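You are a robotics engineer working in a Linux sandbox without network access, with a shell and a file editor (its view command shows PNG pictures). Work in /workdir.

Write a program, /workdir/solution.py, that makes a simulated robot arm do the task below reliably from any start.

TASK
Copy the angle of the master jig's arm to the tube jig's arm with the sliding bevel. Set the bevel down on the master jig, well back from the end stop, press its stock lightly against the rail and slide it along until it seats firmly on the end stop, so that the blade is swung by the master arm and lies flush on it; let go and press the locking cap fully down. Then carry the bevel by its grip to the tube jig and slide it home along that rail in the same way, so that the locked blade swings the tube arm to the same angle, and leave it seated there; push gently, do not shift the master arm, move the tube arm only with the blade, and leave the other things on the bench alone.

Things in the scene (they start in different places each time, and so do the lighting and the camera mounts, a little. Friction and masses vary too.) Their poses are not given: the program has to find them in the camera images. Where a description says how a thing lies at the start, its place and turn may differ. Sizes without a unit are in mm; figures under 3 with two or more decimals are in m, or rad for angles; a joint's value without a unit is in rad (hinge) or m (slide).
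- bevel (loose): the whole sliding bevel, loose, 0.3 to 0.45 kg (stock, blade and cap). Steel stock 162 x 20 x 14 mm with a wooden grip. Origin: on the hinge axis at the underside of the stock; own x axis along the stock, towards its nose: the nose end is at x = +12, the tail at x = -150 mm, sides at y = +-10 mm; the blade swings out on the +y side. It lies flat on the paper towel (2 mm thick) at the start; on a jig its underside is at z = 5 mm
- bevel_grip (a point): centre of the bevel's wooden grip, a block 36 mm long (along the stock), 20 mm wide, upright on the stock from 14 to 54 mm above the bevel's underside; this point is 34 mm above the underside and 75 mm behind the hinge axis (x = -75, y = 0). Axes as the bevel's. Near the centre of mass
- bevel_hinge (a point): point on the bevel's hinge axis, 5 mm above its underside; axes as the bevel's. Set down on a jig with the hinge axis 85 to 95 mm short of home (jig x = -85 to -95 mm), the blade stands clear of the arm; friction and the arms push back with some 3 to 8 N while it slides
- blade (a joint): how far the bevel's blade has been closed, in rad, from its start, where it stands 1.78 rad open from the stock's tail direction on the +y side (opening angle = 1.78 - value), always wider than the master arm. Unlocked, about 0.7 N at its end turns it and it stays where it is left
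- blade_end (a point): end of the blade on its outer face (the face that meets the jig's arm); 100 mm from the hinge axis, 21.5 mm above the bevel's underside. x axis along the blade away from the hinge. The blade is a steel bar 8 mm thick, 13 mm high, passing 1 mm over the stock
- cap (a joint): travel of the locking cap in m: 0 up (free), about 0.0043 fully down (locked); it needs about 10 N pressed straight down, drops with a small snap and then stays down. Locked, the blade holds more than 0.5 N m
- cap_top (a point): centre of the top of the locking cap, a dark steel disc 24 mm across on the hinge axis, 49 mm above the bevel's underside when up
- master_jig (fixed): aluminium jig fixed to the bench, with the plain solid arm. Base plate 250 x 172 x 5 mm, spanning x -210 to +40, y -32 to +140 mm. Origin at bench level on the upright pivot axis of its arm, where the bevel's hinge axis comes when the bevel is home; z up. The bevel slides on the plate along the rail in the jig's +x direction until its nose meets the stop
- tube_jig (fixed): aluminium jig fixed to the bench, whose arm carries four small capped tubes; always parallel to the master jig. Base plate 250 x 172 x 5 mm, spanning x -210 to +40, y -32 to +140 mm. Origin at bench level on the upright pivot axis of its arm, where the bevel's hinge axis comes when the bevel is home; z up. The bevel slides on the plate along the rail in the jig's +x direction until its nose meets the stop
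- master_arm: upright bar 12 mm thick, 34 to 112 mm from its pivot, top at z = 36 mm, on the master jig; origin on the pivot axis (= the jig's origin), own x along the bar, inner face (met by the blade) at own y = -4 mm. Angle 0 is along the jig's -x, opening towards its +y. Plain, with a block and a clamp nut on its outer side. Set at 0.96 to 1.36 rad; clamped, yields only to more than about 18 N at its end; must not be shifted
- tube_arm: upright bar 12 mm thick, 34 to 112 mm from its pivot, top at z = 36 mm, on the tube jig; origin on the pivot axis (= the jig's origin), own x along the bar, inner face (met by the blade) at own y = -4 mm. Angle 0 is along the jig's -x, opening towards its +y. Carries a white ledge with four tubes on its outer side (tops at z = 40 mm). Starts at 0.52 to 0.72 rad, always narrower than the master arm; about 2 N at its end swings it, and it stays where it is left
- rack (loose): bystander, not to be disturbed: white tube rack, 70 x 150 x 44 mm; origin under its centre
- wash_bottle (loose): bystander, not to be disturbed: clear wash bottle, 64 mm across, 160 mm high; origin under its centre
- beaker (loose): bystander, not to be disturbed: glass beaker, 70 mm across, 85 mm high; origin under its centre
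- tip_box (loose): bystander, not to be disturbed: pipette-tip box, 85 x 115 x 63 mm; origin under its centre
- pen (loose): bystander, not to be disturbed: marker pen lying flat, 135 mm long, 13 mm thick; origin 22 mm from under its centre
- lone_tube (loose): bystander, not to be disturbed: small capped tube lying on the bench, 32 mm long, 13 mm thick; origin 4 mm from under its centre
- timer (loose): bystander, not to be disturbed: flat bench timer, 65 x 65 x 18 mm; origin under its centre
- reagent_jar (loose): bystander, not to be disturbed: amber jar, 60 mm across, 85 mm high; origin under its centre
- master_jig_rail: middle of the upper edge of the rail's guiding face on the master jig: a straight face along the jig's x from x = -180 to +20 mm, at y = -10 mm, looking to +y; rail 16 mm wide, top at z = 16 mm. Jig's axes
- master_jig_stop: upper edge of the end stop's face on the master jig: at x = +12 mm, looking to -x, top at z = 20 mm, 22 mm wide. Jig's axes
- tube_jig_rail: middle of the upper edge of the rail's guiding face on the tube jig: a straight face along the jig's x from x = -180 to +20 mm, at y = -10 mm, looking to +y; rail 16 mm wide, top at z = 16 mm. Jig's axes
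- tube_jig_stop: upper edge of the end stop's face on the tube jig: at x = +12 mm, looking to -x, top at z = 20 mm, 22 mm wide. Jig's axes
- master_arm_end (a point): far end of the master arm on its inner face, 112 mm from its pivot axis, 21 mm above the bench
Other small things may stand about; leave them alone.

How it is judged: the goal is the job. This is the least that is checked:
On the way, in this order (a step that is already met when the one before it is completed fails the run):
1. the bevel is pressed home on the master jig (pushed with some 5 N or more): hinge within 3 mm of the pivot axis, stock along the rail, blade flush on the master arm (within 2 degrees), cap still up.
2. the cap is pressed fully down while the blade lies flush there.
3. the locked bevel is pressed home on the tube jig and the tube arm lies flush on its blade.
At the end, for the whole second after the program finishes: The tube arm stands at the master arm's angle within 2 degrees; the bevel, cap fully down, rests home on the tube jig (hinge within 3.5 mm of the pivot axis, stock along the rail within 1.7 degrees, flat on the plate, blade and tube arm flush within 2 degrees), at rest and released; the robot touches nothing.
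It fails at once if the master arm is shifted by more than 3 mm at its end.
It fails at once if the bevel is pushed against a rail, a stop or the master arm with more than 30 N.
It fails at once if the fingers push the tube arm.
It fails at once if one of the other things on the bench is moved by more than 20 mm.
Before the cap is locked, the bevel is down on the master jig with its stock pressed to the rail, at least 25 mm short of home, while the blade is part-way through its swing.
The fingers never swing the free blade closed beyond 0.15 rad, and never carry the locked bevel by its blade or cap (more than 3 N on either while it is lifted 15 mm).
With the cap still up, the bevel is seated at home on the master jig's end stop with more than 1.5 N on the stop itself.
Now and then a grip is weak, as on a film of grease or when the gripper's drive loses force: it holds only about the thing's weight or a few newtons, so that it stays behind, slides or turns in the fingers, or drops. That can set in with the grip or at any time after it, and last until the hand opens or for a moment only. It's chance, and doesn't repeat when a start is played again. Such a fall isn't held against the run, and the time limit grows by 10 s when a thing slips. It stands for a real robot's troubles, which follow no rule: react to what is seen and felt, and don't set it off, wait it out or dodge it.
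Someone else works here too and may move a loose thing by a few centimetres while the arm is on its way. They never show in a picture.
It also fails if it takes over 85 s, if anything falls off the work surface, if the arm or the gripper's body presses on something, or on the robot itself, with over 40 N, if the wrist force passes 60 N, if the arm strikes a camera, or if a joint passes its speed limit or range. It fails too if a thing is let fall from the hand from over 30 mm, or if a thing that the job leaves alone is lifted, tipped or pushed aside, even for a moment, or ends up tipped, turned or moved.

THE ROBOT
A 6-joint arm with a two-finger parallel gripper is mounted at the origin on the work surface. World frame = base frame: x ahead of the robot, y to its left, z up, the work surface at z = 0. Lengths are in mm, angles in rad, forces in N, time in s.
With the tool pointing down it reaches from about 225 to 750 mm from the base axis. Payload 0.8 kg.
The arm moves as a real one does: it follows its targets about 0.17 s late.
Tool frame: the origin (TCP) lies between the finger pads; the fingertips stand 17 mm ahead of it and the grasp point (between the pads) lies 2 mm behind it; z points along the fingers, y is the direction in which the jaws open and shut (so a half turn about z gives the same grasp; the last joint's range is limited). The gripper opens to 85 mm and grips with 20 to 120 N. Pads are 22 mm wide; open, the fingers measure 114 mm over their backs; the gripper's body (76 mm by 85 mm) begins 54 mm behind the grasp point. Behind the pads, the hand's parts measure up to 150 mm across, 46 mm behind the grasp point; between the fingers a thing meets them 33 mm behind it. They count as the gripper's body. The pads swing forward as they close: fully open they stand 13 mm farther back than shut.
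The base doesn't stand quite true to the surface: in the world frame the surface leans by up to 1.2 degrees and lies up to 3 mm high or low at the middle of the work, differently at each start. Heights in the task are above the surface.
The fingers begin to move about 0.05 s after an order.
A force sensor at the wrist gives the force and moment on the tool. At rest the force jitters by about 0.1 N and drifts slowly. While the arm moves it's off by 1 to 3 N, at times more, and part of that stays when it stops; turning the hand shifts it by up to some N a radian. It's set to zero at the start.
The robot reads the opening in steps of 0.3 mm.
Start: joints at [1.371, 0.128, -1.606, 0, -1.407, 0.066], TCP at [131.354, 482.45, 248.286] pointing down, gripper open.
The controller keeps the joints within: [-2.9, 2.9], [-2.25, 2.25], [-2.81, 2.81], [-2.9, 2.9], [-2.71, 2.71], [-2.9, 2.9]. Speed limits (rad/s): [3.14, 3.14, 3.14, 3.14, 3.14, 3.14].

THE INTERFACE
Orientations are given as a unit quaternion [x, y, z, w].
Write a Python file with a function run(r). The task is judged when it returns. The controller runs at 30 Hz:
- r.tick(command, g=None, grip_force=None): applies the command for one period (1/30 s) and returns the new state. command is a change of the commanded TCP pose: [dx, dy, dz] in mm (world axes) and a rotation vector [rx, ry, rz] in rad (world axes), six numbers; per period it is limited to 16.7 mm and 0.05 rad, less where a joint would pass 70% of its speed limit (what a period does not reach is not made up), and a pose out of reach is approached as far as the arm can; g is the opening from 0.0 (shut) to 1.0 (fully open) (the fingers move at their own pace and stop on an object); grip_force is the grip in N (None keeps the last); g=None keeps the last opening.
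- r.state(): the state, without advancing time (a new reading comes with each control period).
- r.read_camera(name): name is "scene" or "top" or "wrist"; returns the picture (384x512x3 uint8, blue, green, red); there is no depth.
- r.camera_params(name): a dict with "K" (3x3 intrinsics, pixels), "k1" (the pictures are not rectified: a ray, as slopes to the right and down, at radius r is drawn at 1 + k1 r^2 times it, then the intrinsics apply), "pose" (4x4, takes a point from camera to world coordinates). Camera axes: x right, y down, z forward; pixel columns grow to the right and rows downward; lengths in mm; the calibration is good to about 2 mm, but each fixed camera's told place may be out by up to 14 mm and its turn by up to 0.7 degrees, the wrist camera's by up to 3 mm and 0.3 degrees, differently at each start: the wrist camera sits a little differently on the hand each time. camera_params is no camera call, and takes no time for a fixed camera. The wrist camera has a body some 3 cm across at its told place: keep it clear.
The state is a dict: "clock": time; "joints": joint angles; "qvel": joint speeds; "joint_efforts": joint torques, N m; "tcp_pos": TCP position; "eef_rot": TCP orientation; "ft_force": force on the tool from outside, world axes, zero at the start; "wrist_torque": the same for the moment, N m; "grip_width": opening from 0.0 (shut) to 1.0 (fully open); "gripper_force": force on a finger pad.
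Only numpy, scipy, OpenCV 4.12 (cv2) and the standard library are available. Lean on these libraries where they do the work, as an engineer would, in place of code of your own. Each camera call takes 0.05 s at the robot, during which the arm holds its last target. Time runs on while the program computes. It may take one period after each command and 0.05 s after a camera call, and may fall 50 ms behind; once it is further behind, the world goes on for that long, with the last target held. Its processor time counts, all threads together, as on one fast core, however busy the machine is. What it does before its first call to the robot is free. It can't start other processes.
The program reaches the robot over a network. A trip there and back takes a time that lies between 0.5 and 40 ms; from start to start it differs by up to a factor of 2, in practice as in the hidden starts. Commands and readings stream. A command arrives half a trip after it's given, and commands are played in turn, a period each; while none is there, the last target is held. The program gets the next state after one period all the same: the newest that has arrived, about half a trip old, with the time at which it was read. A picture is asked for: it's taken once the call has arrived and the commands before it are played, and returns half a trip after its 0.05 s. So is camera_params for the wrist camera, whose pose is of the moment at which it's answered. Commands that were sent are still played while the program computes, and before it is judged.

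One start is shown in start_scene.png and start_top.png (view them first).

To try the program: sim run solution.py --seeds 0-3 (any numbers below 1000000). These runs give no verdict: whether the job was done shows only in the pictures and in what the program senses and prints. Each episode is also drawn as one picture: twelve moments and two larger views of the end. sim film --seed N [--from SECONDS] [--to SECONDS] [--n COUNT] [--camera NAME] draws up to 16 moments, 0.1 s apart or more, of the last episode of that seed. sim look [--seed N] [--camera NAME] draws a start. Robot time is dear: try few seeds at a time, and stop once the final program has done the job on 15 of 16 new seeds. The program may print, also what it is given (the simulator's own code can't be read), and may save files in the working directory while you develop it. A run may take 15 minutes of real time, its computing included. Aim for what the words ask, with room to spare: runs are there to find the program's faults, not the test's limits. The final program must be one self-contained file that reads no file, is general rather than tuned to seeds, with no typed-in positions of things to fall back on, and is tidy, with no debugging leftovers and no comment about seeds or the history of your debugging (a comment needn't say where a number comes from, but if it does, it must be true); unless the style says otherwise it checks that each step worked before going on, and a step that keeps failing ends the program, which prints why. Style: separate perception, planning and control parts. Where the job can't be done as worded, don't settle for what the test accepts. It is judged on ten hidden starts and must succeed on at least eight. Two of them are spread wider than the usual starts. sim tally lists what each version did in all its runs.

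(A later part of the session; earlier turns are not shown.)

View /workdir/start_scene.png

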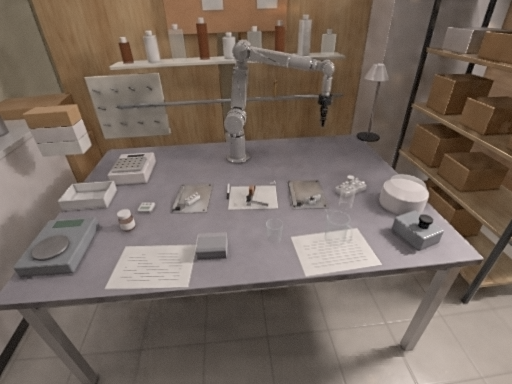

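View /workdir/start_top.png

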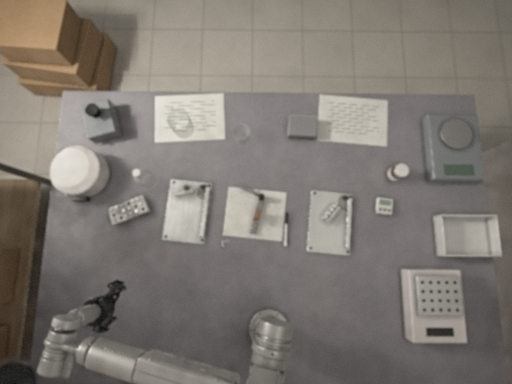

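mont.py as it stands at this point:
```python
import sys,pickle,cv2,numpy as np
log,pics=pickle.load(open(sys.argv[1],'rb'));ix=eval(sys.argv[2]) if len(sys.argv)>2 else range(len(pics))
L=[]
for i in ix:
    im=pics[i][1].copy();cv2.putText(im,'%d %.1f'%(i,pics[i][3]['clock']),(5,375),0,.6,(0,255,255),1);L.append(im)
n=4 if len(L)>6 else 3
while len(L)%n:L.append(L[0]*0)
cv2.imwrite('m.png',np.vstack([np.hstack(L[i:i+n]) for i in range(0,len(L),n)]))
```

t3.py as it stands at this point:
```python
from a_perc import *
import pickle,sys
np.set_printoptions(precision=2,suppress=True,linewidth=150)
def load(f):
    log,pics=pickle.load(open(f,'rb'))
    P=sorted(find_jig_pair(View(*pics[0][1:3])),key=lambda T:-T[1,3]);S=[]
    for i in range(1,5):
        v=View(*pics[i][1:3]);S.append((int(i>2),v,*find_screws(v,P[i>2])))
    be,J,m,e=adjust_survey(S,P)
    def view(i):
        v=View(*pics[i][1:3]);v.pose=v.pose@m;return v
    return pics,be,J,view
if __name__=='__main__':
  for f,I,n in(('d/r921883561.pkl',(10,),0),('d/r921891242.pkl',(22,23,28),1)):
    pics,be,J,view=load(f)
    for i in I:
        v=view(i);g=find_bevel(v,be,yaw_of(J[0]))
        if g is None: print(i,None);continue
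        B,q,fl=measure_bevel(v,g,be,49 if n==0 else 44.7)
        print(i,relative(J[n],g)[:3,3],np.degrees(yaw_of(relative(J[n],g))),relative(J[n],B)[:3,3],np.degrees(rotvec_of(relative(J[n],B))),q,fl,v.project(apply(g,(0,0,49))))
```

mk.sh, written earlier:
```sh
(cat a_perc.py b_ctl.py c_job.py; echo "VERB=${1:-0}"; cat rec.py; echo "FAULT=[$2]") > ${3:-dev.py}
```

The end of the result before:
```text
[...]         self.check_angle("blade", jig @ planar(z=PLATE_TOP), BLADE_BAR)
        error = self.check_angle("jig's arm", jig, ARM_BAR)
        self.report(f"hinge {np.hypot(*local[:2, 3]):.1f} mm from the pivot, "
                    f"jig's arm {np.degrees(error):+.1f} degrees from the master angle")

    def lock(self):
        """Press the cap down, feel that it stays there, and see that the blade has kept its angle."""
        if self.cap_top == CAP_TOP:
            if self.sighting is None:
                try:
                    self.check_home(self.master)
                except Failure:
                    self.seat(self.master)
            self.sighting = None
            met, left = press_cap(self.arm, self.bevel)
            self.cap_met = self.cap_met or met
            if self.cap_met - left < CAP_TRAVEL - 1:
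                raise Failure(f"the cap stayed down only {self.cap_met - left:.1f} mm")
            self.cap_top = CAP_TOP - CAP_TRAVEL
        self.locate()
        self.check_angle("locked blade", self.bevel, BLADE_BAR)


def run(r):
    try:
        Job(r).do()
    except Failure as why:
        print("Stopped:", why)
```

```bash
cd /workdir; sim run solution.py --seeds 1000-1007 | grep -v printed
```

```text
seed 1000: ran (52.15 s, 0.21 s of it while the program computed)
  peaks (forces smoothed over 0.04 s; joint_speed as a share of its limit): {'wrist_N': 20.11, 'joint_speed': 0.37}
      7.7 s  survey: done
     27.0 s  hinge 0.1 mm from the pivot, jig's arm +0.0 degrees from the master angle
     27.0 s  seating on the master jig: done
     33.4 s  locking: done
     50.8 s  hinge 0.6 mm from the pivot, jig's arm -0.7 degrees from the master angle
     50.8 s  seating on the tube jig: done
seed 1001: ran (51.33 s, 0.18 s of it while the program computed)
  peaks (forces smoothed over 0.04 s; joint_speed as a share of its limit): {'wrist_N': 20.39, 'joint_speed': 0.37}
      7.8 s  survey: done
     26.3 s  hinge 0.3 mm from the pivot, jig's arm +0.3 degrees from the master angle
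     26.3 s  seating on the master jig: done
     32.2 s  locking: done
     50.0 s  hinge 0.4 mm from the pivot, jig's arm +0.1 degrees from the master angle
     50.0 s  seating on the tube jig: done
seed 1002: ran (56.64 s, 0.18 s of it while the program computed)
  peaks (forces smoothed over 0.04 s; joint_speed as a share of its limit): {'wrist_N': 19.44, 'joint_speed': 0.37}
      7.5 s  survey: done
     27.1 s  hinge 0.4 mm from the pivot, jig's arm +0.2 degrees from the master angle
     27.1 s  seating on the master jig: done
     33.6 s  locking: done
     37.2 s  seating on the tube jig: the bevel slid in the fingers
     55.3 s  hinge 0.7 mm from the pivot, jig's arm +0.2 degrees from the master angle
     55.3 s  seating on the tube jig: done
seed 1003: ran (60.51 s, 0.18 s of it while the program computed)
  peaks (forces smoothed over 0.04 s; joint_speed as a share of its limit): {'wrist_N': 19.94, 'joint_speed': 0.37}
      7.5 s  survey: done
     18.3 s  seating on the master jig: the bevel slid in the fingers
     29.2 s  seating on the master jig: the hand went on without feeling the stop
     35.8 s  hinge 0.5 mm from the pivot, jig's arm -0.2 degrees from the master angle
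     35.8 s  seating on the master jig: done
     41.8 s  locking: done
     59.2 s  hinge 0.2 mm from the pivot, jig's arm +0.0 degrees from the master angle
     59.2 s  seating on the tube jig: done
seed 1004: ran (56.57 s, 0.29 s of it while the program computed)
  peaks (forces smoothed over 0.04 s; joint_speed as a share of its limit): {'wrist_N': 20.27, 'joint_speed': 0.37}
      7.5 s  survey: done
     14.0 s  seating on the master jig: the bevel slid in the fingers
     31.4 s  hinge 0.4 mm from the pivot, jig's arm +0.1 degrees from the master angle
     31.4 s  seating on the master jig: done
     37.8 s  locking: done
     55.3 s  hinge 0.2 mm from the pivot, jig's arm -0.1 degrees from the master angle
     55.3 s  seating on the tube jig: done
seed 1005: ran (51.8 s, 0.28 s of it while the program computed)
  peaks (forces smoothed over 0.04 s; joint_speed as a share of its limit): {'wrist_N': 20.08, 'joint_speed': 0.37}
      7.8 s  survey: done
     26.3 s  hinge 0.2 mm from the pivot, jig's arm -0.1 degrees from the master angle
     26.3 s  seating on the master jig: done
     32.6 s  locking: done
     50.5 s  hinge 0.7 mm from the pivot, jig's arm +0.3 degrees from the master angle
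     50.5 s  seating on the tube jig: done
seed 1006: ran (55.98 s, 0.21 s of it while the program computed)
  peaks (forces smoothed over 0.04 s; joint_speed as a share of its limit): {'wrist_N': 19.76, 'joint_speed': 0.37}
      7.6 s  survey: done
     13.9 s  seating on the master jig: the bevel slid in the fingers
     31.5 s  hinge 1.0 mm from the pivot, jig's arm +0.3 degrees from the master angle
     31.5 s  seating on the master jig: done
     37.4 s  locking: done
     54.7 s  hinge 0.7 mm from the pivot, jig's arm -0.6 degrees from the master angle
     54.7 s  seating on the tube jig: done
seed 1007: ran (52.38 s, 1.02 s of it while the program computed)
  peaks (forces smoothed over 0.04 s; joint_speed as a share of its limit): {'wrist_N': 19.89, 'joint_speed': 0.39}
      8.2 s  survey: done
     27.3 s  hinge 0.4 mm from the pivot, jig's arm +0.5 degrees from the master angle
     27.3 s  seating on the master jig: done
     33.4 s  locking: done
     51.1 s  hinge 0.5 mm from the pivot, jig's arm +0.2 degrees from the master angle
     51.1 s  seating on the tube jig: done
seed 1000 drawn, picture: /workdir/pics/film_71_1000.png
seed 1001 drawn, picture: /workdir/pics/film_71_1001.png
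seed 1002 drawn, picture: /workdir/pics/film_71_1002.png
seed 1003 drawn, picture: /workdir/pics/film_71_1003.png
seed 1004 drawn, picture: /workdir/pics/film_71_1004.png
seed 1005 drawn, picture: /workdir/pics/film_71_1005.png
seed 1006 drawn, picture: /workdir/pics/film_71_1006.png
seed 1007 drawn, picture: /workdir/pics/film_71_1007.png
8 run
```

```bash
cd /workdir; sim run solution.py --seeds 1008-1015 | grep -vE "printed|survey: done|jig: done"; sim film --seed 1003 --from 13 --to 20 --n 12 --camera wrist
```

```text
seed 1008: ran (52.83 s, 0.15 s of it while the program computed)
  peaks (forces smoothed over 0.04 s; joint_speed as a share of its limit): {'wrist_N': 19.82, 'joint_speed': 0.37}
     27.4 s  hinge 0.4 mm from the pivot, jig's arm +0.5 degrees from the master angle
     34.0 s  locking: done
     51.5 s  hinge 0.4 mm from the pivot, jig's arm +0.2 degrees from the master angle
seed 1009: ran (51.55 s, 0.25 s of it while the program computed)
  peaks (forces smoothed over 0.04 s; joint_speed as a share of its limit): {'wrist_N': 20.58, 'joint_speed': 0.4}
     26.6 s  hinge 0.8 mm from the pivot, jig's arm +0.5 degrees from the master angle
     32.6 s  locking: done
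     50.2 s  hinge 0.8 mm from the pivot, jig's arm -0.2 degrees from the master angle
seed 1010: ran (51.46 s, 0.28 s of it while the program computed)
  peaks (forces smoothed over 0.04 s; joint_speed as a share of its limit): {'wrist_N': 19.57, 'joint_speed': 0.37}
     26.9 s  hinge 0.4 mm from the pivot, jig's arm +0.0 degrees from the master angle
     33.0 s  locking: done
     50.2 s  hinge 0.1 mm from the pivot, jig's arm -0.2 degrees from the master angle
seed 1011: ran (50.99 s, 0.38 s of it while the program computed)
  peaks (forces smoothed over 0.04 s; joint_speed as a share of its limit): {'wrist_N': 19.91, 'joint_speed': 0.37}
     26.2 s  hinge 0.0 mm from the pivot, jig's arm -1.1 degrees from the master angle
     32.5 s  locking: done
     49.7 s  hinge 0.2 mm from the pivot, jig's arm -0.9 degrees from the master angle
seed 1012: ran (51.7 s, 0.45 s of it while the program computed)
  peaks (forces smoothed over 0.04 s; joint_speed as a share of its limit): {'wrist_N': 19.77, 'joint_speed': 0.39}
     26.9 s  hinge 0.1 mm from the pivot, jig's arm -0.6 degrees from the master angle
     33.0 s  locking: done
     50.4 s  hinge 0.3 mm from the pivot, jig's arm -0.6 degrees from the master angle
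seed 1013: ran (52.54 s, 0.58 s of it while the program computed)
  peaks (forces smoothed over 0.04 s; joint_speed as a share of its limit): {'wrist_N': 19.84, 'joint_speed': 0.37}
     27.0 s  hinge 0.7 mm from the pivot, jig's arm +0.6 degrees from the master angle
     33.2 s  locking: done
     51.2 s  hinge 0.6 mm from the pivot, jig's arm +0.1 degrees from the master angle
seed 1014: ran (57.96 s, 0.3 s of it while the program computed)
  peaks (forces smoothed over 0.04 s; joint_speed as a share of its limit): {'wrist_N': 19.71, 'joint_speed': 0.37}
     27.1 s  hinge 0.3 mm from the pivot, jig's arm +0.2 degrees from the master angle
     33.5 s  locking: done
     38.5 s  seating on the tube jig: the bevel slid in the fingers
     56.6 s  hinge 0.4 mm from the pivot, jig's arm +0.2 degrees from the master angle
seed 1015: ran (53.18 s, 0.64 s of it while the program computed)
  peaks (forces smoothed over 0.04 s; joint_speed as a share of its limit): {'wrist_N': 21.05, 'joint_speed': 0.37}
     27.6 s  hinge 1.1 mm from the pivot, jig's arm +0.7 degrees from the master angle
     33.7 s  locking: done
     51.8 s  hinge 1.1 mm from the pivot, jig's arm -0.5 degrees from the master angle
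seed 1008 drawn, picture: /workdir/pics/film_79_1008.png
seed 1009 drawn, picture: /workdir/pics/film_79_1009.png
seed 1010 drawn, picture: /workdir/pics/film_79_1010.png
seed 1011 drawn, picture: /workdir/pics/film_79_1011.png
seed 1012 drawn, picture: /workdir/pics/film_79_1012.png
seed 1013 drawn, picture: /workdir/pics/film_79_1013.png
seed 1014 drawn, picture: /workdir/pics/film_79_1014.png
seed 1015 drawn, picture: /workdir/pics/film_79_1015.png
8 run
picture: /workdir/pics/part_1_1003.png
```

```bash
cd /workdir; python3 - <<'E'
import cv2,glob,numpy as np
W=[];T=[]
for s in range(1000,1016):
    im=cv2.imread(glob.glob(f'pics/film_*_{s}.png')[0]);w=im[675:675+330,0:460].copy();cv2.putText(w,str(s),(5,320),0,.7,(0,255,255),2);W.append(w);T.append(cv2.resize(im[780:1000,680:1130],None,fx=1,fy=1))
cv2.imwrite('m.png',np.vstack([np.hstack(W[i:i+4]) for i in range(0,16,4)]))
cv2.imwrite('z.png',np.vstack([np.hstack(T[i:i+4]) for i in range(0,16,4)]))
E
sim film --seed 1011 --from 2 --to 34 --n 16 --camera wrist; sim tally
```

View /workdir/m.png

View /workdir/z.png

View /workdir/pics/part_1_1003.png

```text
picture: /workdir/pics/part_2_1011.png
versions 1-17: 52 runs
version 18, f14.py: 1 runs, on seeds 14; peak wrist force 0 N, highest fall 0 mm, largest shift of a thing to be left alone 0 mm
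version 19, f15.py: 1 runs, on seeds 15; peak wrist force 0 N, highest fall 0 mm, largest shift of a thing to be left alone 0 mm
version 20, f21.py: 1 runs, on seeds 21; peak wrist force 0 N, highest fall 0 mm, largest shift of a thing to be left alone 0 mm
version 21, f21.py: 1 runs, on seeds 21; peak wrist force 8 N, highest fall 21 mm, largest shift of a thing to be left alone 0 mm
version 22, f14.py: 1 runs, on seeds 14; peak wrist force 20 N, highest fall 17 mm, largest shift of a thing to be left alone 0 mm
version 23, f15.py: 1 runs, on seeds 15; peak wrist force 20 N, highest fall 26 mm, largest shift of a thing to be left alone 9 mm
version 24, f16.py: 1 runs, on seeds 16; peak wrist force 20 N, highest fall 21 mm, largest shift of a thing to be left alone 0 mm
version 25, f15.py: 1 runs, on seeds 15; peak wrist force 20 N, highest fall 24 mm, largest shift of a thing to be left alone 23 mm
version 26, f14.py: 1 runs, on seeds 14; peak wrist force 20 N, highest fall 16 mm, largest shift of a thing to be left alone 0 mm
version 27, f21.py: 1 runs, on seeds 21; peak wrist force 20 N, highest fall 11 mm, largest shift of a thing to be left alone 0 mm
version 28, f16.py: 1 runs, on seeds 16; peak wrist force 20 N, highest fall 32 mm, largest shift of a thing to be left alone 0 mm
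version 29, solution.py as it stands: 16 runs, on seeds 1000-1015; peak wrist force 21 N, highest fall 0 mm, largest shift of a thing to be left alone 0 mm
```

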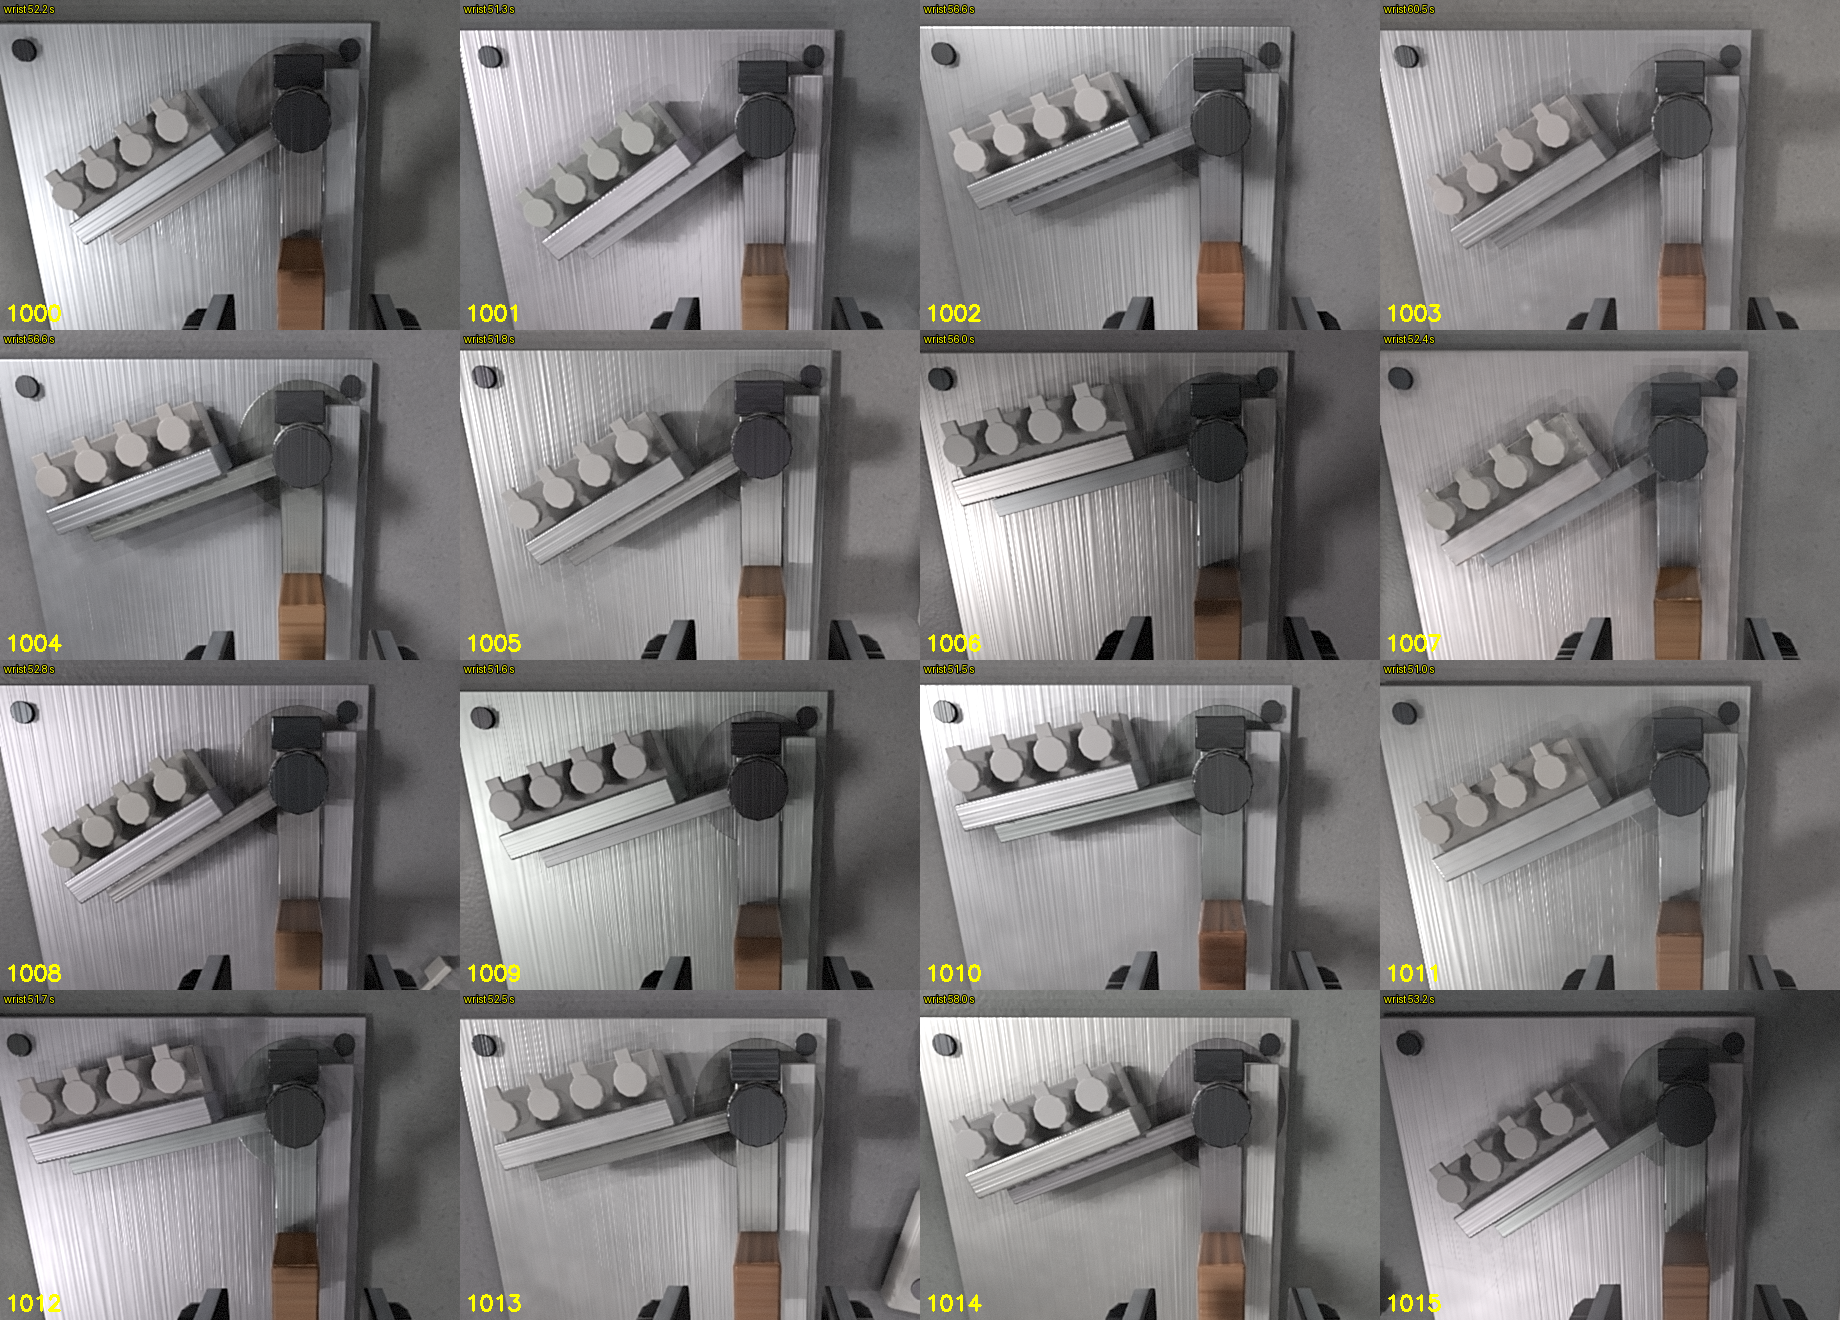

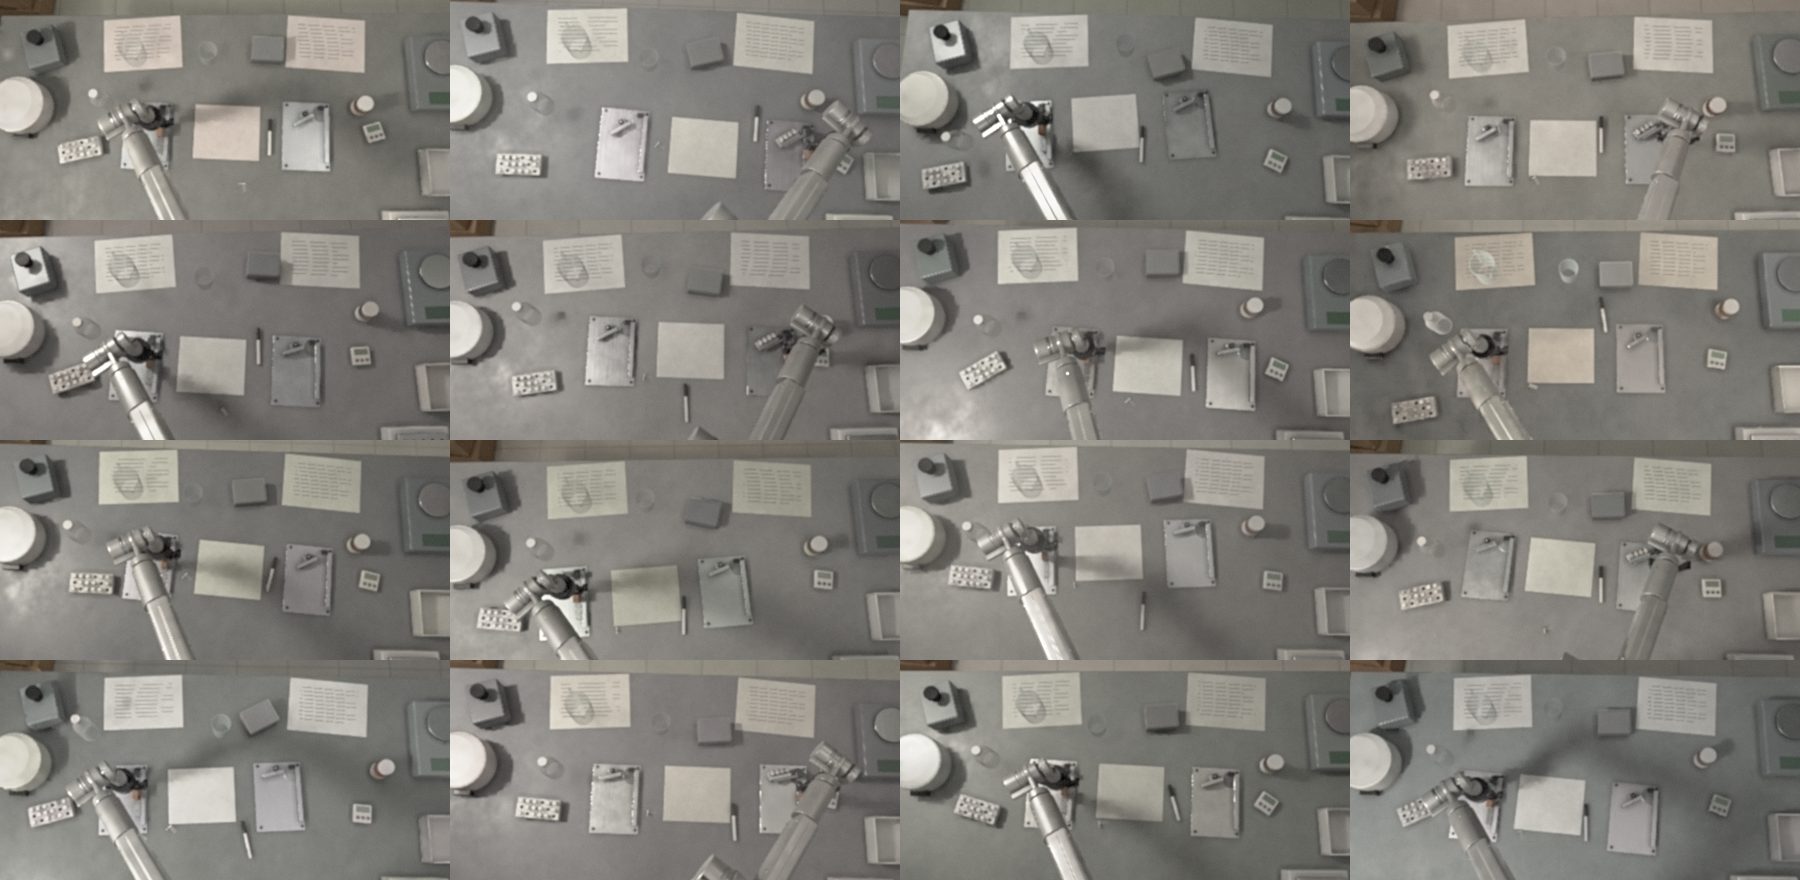

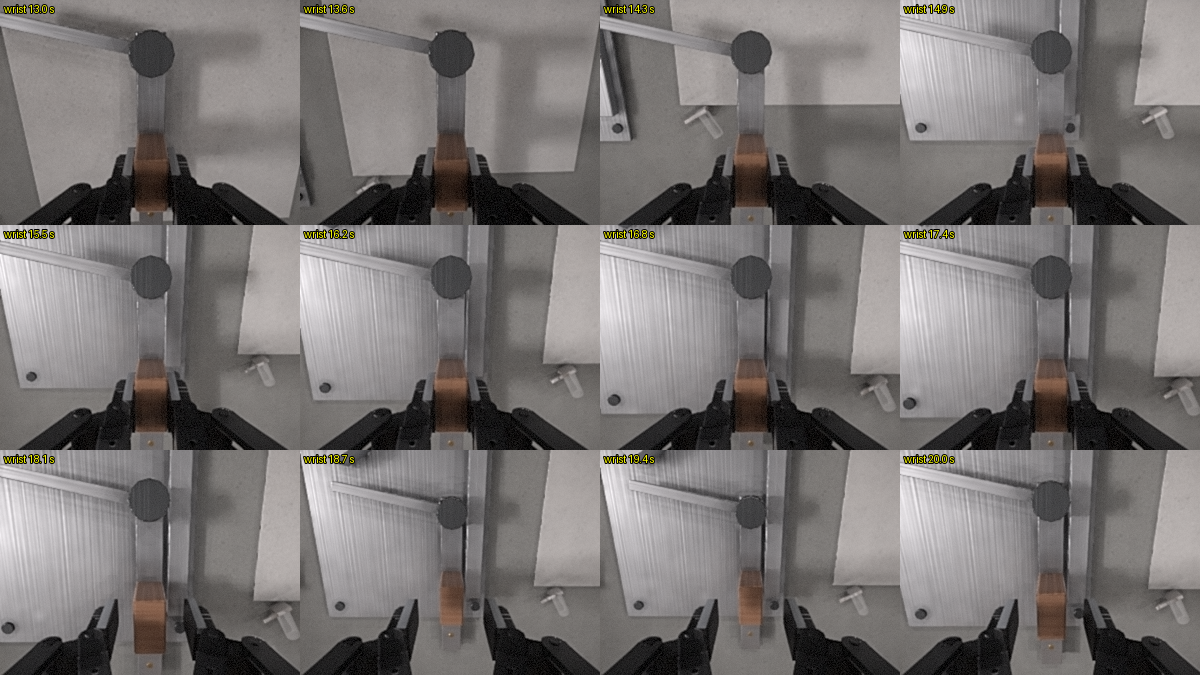

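```bash
cd /workdir; sh mk.sh 0; cat >> dev.py <<'E'
def _s(self): self.survey()
Job.do=_s
E
sim run dev.py --seeds 1011 | tee o2.txt | grep -E "survey|arms|REC"; python3 mont.py $(grep -o 'd/r.*pkl' o2.txt) "[1,2,3,4]"
cat > t7.py <<'E'
from t3 import *
import glob
from multiprocessing import Pool
def one(f):
    pics,be,J,view=load(f)
    A=np.array([bar_angle(view(i),J[int(i>2)],ARM_BAR,.86,1.46) for i in range(1,5)]);n=int(A[2:,1].sum()>A[:2,1].sum());a=A[2*n:2*n+2,0]
    C=[bar_angle(view(i),J[n],ARM_BAR,.86,1.46)[0] for i in range(5,len(pics)) if np.linalg.norm((pics[i][2]['pose']-J[n])[:2,3])<30 and pics[i][3]['grip_width']>.45 and 170<pics[i][2]['pose'][2,3]<260]
    return n,np.degrees(a-(np.mean(C) if C else a.mean())).round(1).tolist(),len(C)
print(Pool(4).map(one,sorted(glob.glob('d/r*.pkl'))[1:]))
E
OPENBLAS_NUM_THREADS=1 python3 t7.py
```

View /workdir/m.png

```text
       7.8 survey [4, 4, 4, 4] 0.239 [ 0.37 -0.27  0.  ] [array([618.27, 260.99,   0.54]), array([ 578.48, -295.82,   -3.28])] -5.147 [1.19 0.   0.01] [-0.02 -0.06 -0.05]
       7.8 arms [1.15 0.64 1.14 0.63 0.88 0.38 0.88 0.33] [0.8  0.18 0.82 0.18 0.56 1.02 0.56 0.95]
    REC d/r922054666.pkl
[(1, [-0.6, -0.3], 2), (1, [-0.3, -0.3], 2), (1, [-0.1, -0.3], 2), (1, [-0.1, -0.1], 2), (1, [-0.5, -0.2], 2), (0, [0.3, 0.1], 3), (0, [0.1, 0.1], 2), (0, [-0.1, -0.1], 2), (0, [0.2, 0.0], 2), (0, [-0.2, 0.0], 2), (1, [-0.4, -0.4], 3), (1, [0.2, 0.0], 2), (0, [0.0, 0.0], 2), (0, [-0.5, -0.5], 2), (0, [-0.2, -0.2], 3), (0, [0.2, 0.2], 3), (0, [-0.3, -0.3], 2), (1, [-0.3, -0.3], 3), (1, [-0.1, -0.1], 2), (1, [-0.6, -0.6], 5), (0, [0.0, 0.0], 0), (0, [0.1, -0.1], 2), (0, [-0.5, -0.5], 2), (0, [0.1, 0.1], 3), (0, [-0.5, -0.5], 2), (0, [0.0, 0.0], 2), (0, [-0.2, -0.2], 2), (0, [0.0, 0.0], 2), (0, [0.2, -0.2], 0)]
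```

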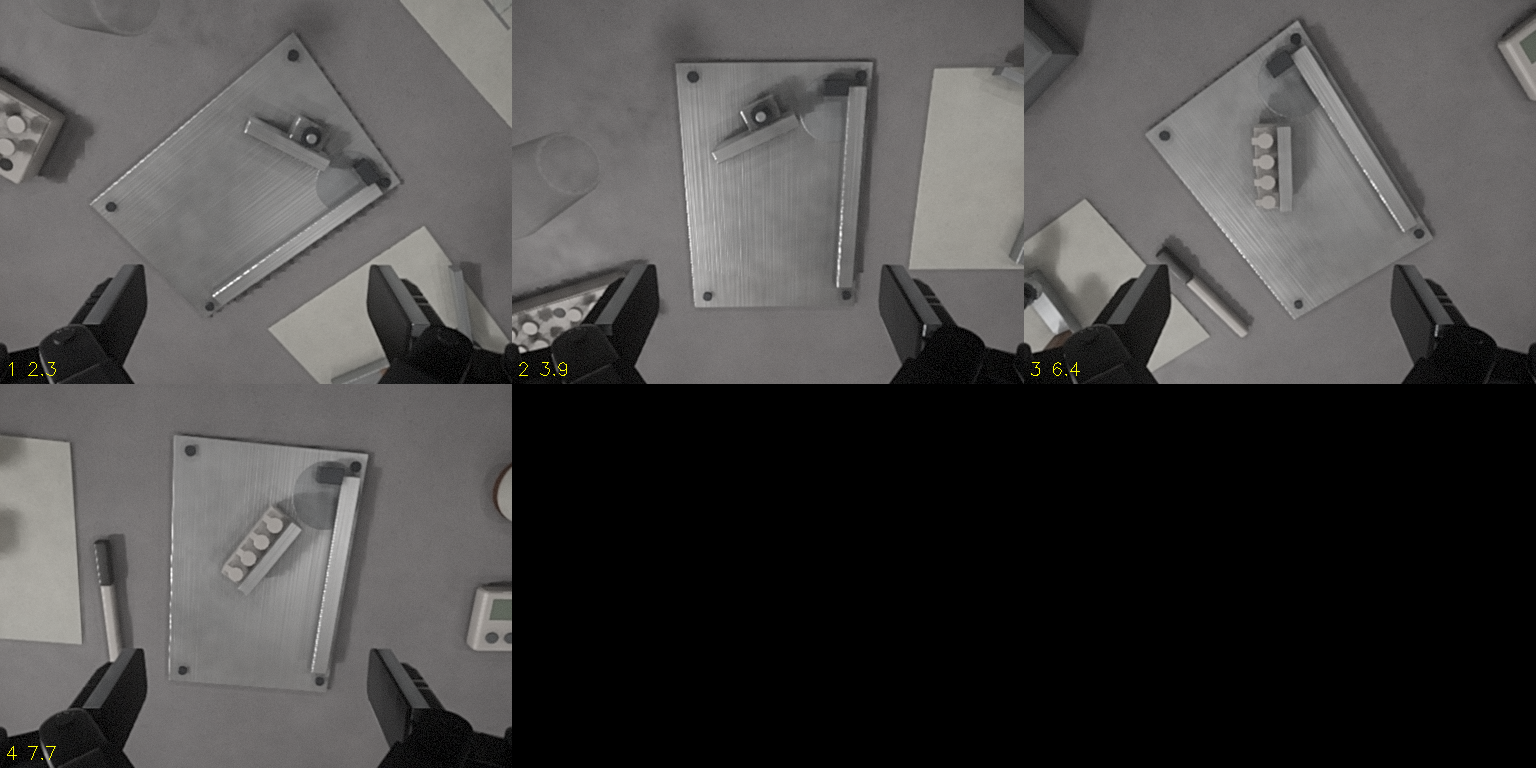

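```bash
cd /workdir; mkdir -p /tmp/scratch; for f in *; do case $f in solution.py|pics|start_*.png) ;; *) mv $f /tmp/scratch/;; esac; done; ls; grep -nE "log\(|seed|VERBOSE|open\(" solution.py; sim tally | tail -1
```

```text
pics
solution.py
start_scene.png
start_top.png
118:        return blur(np.log(self.image.mean(axis=2) + 15), 0.7)
307:    wood = ((warm > 0.045) & (view.light > np.log(45))).astype(np.uint8)
version 30, dev.py: 1 runs, on seeds 1011; peak wrist force 1 N, highest fall 0 mm, largest shift of a thing to be left alone 0 mm
```

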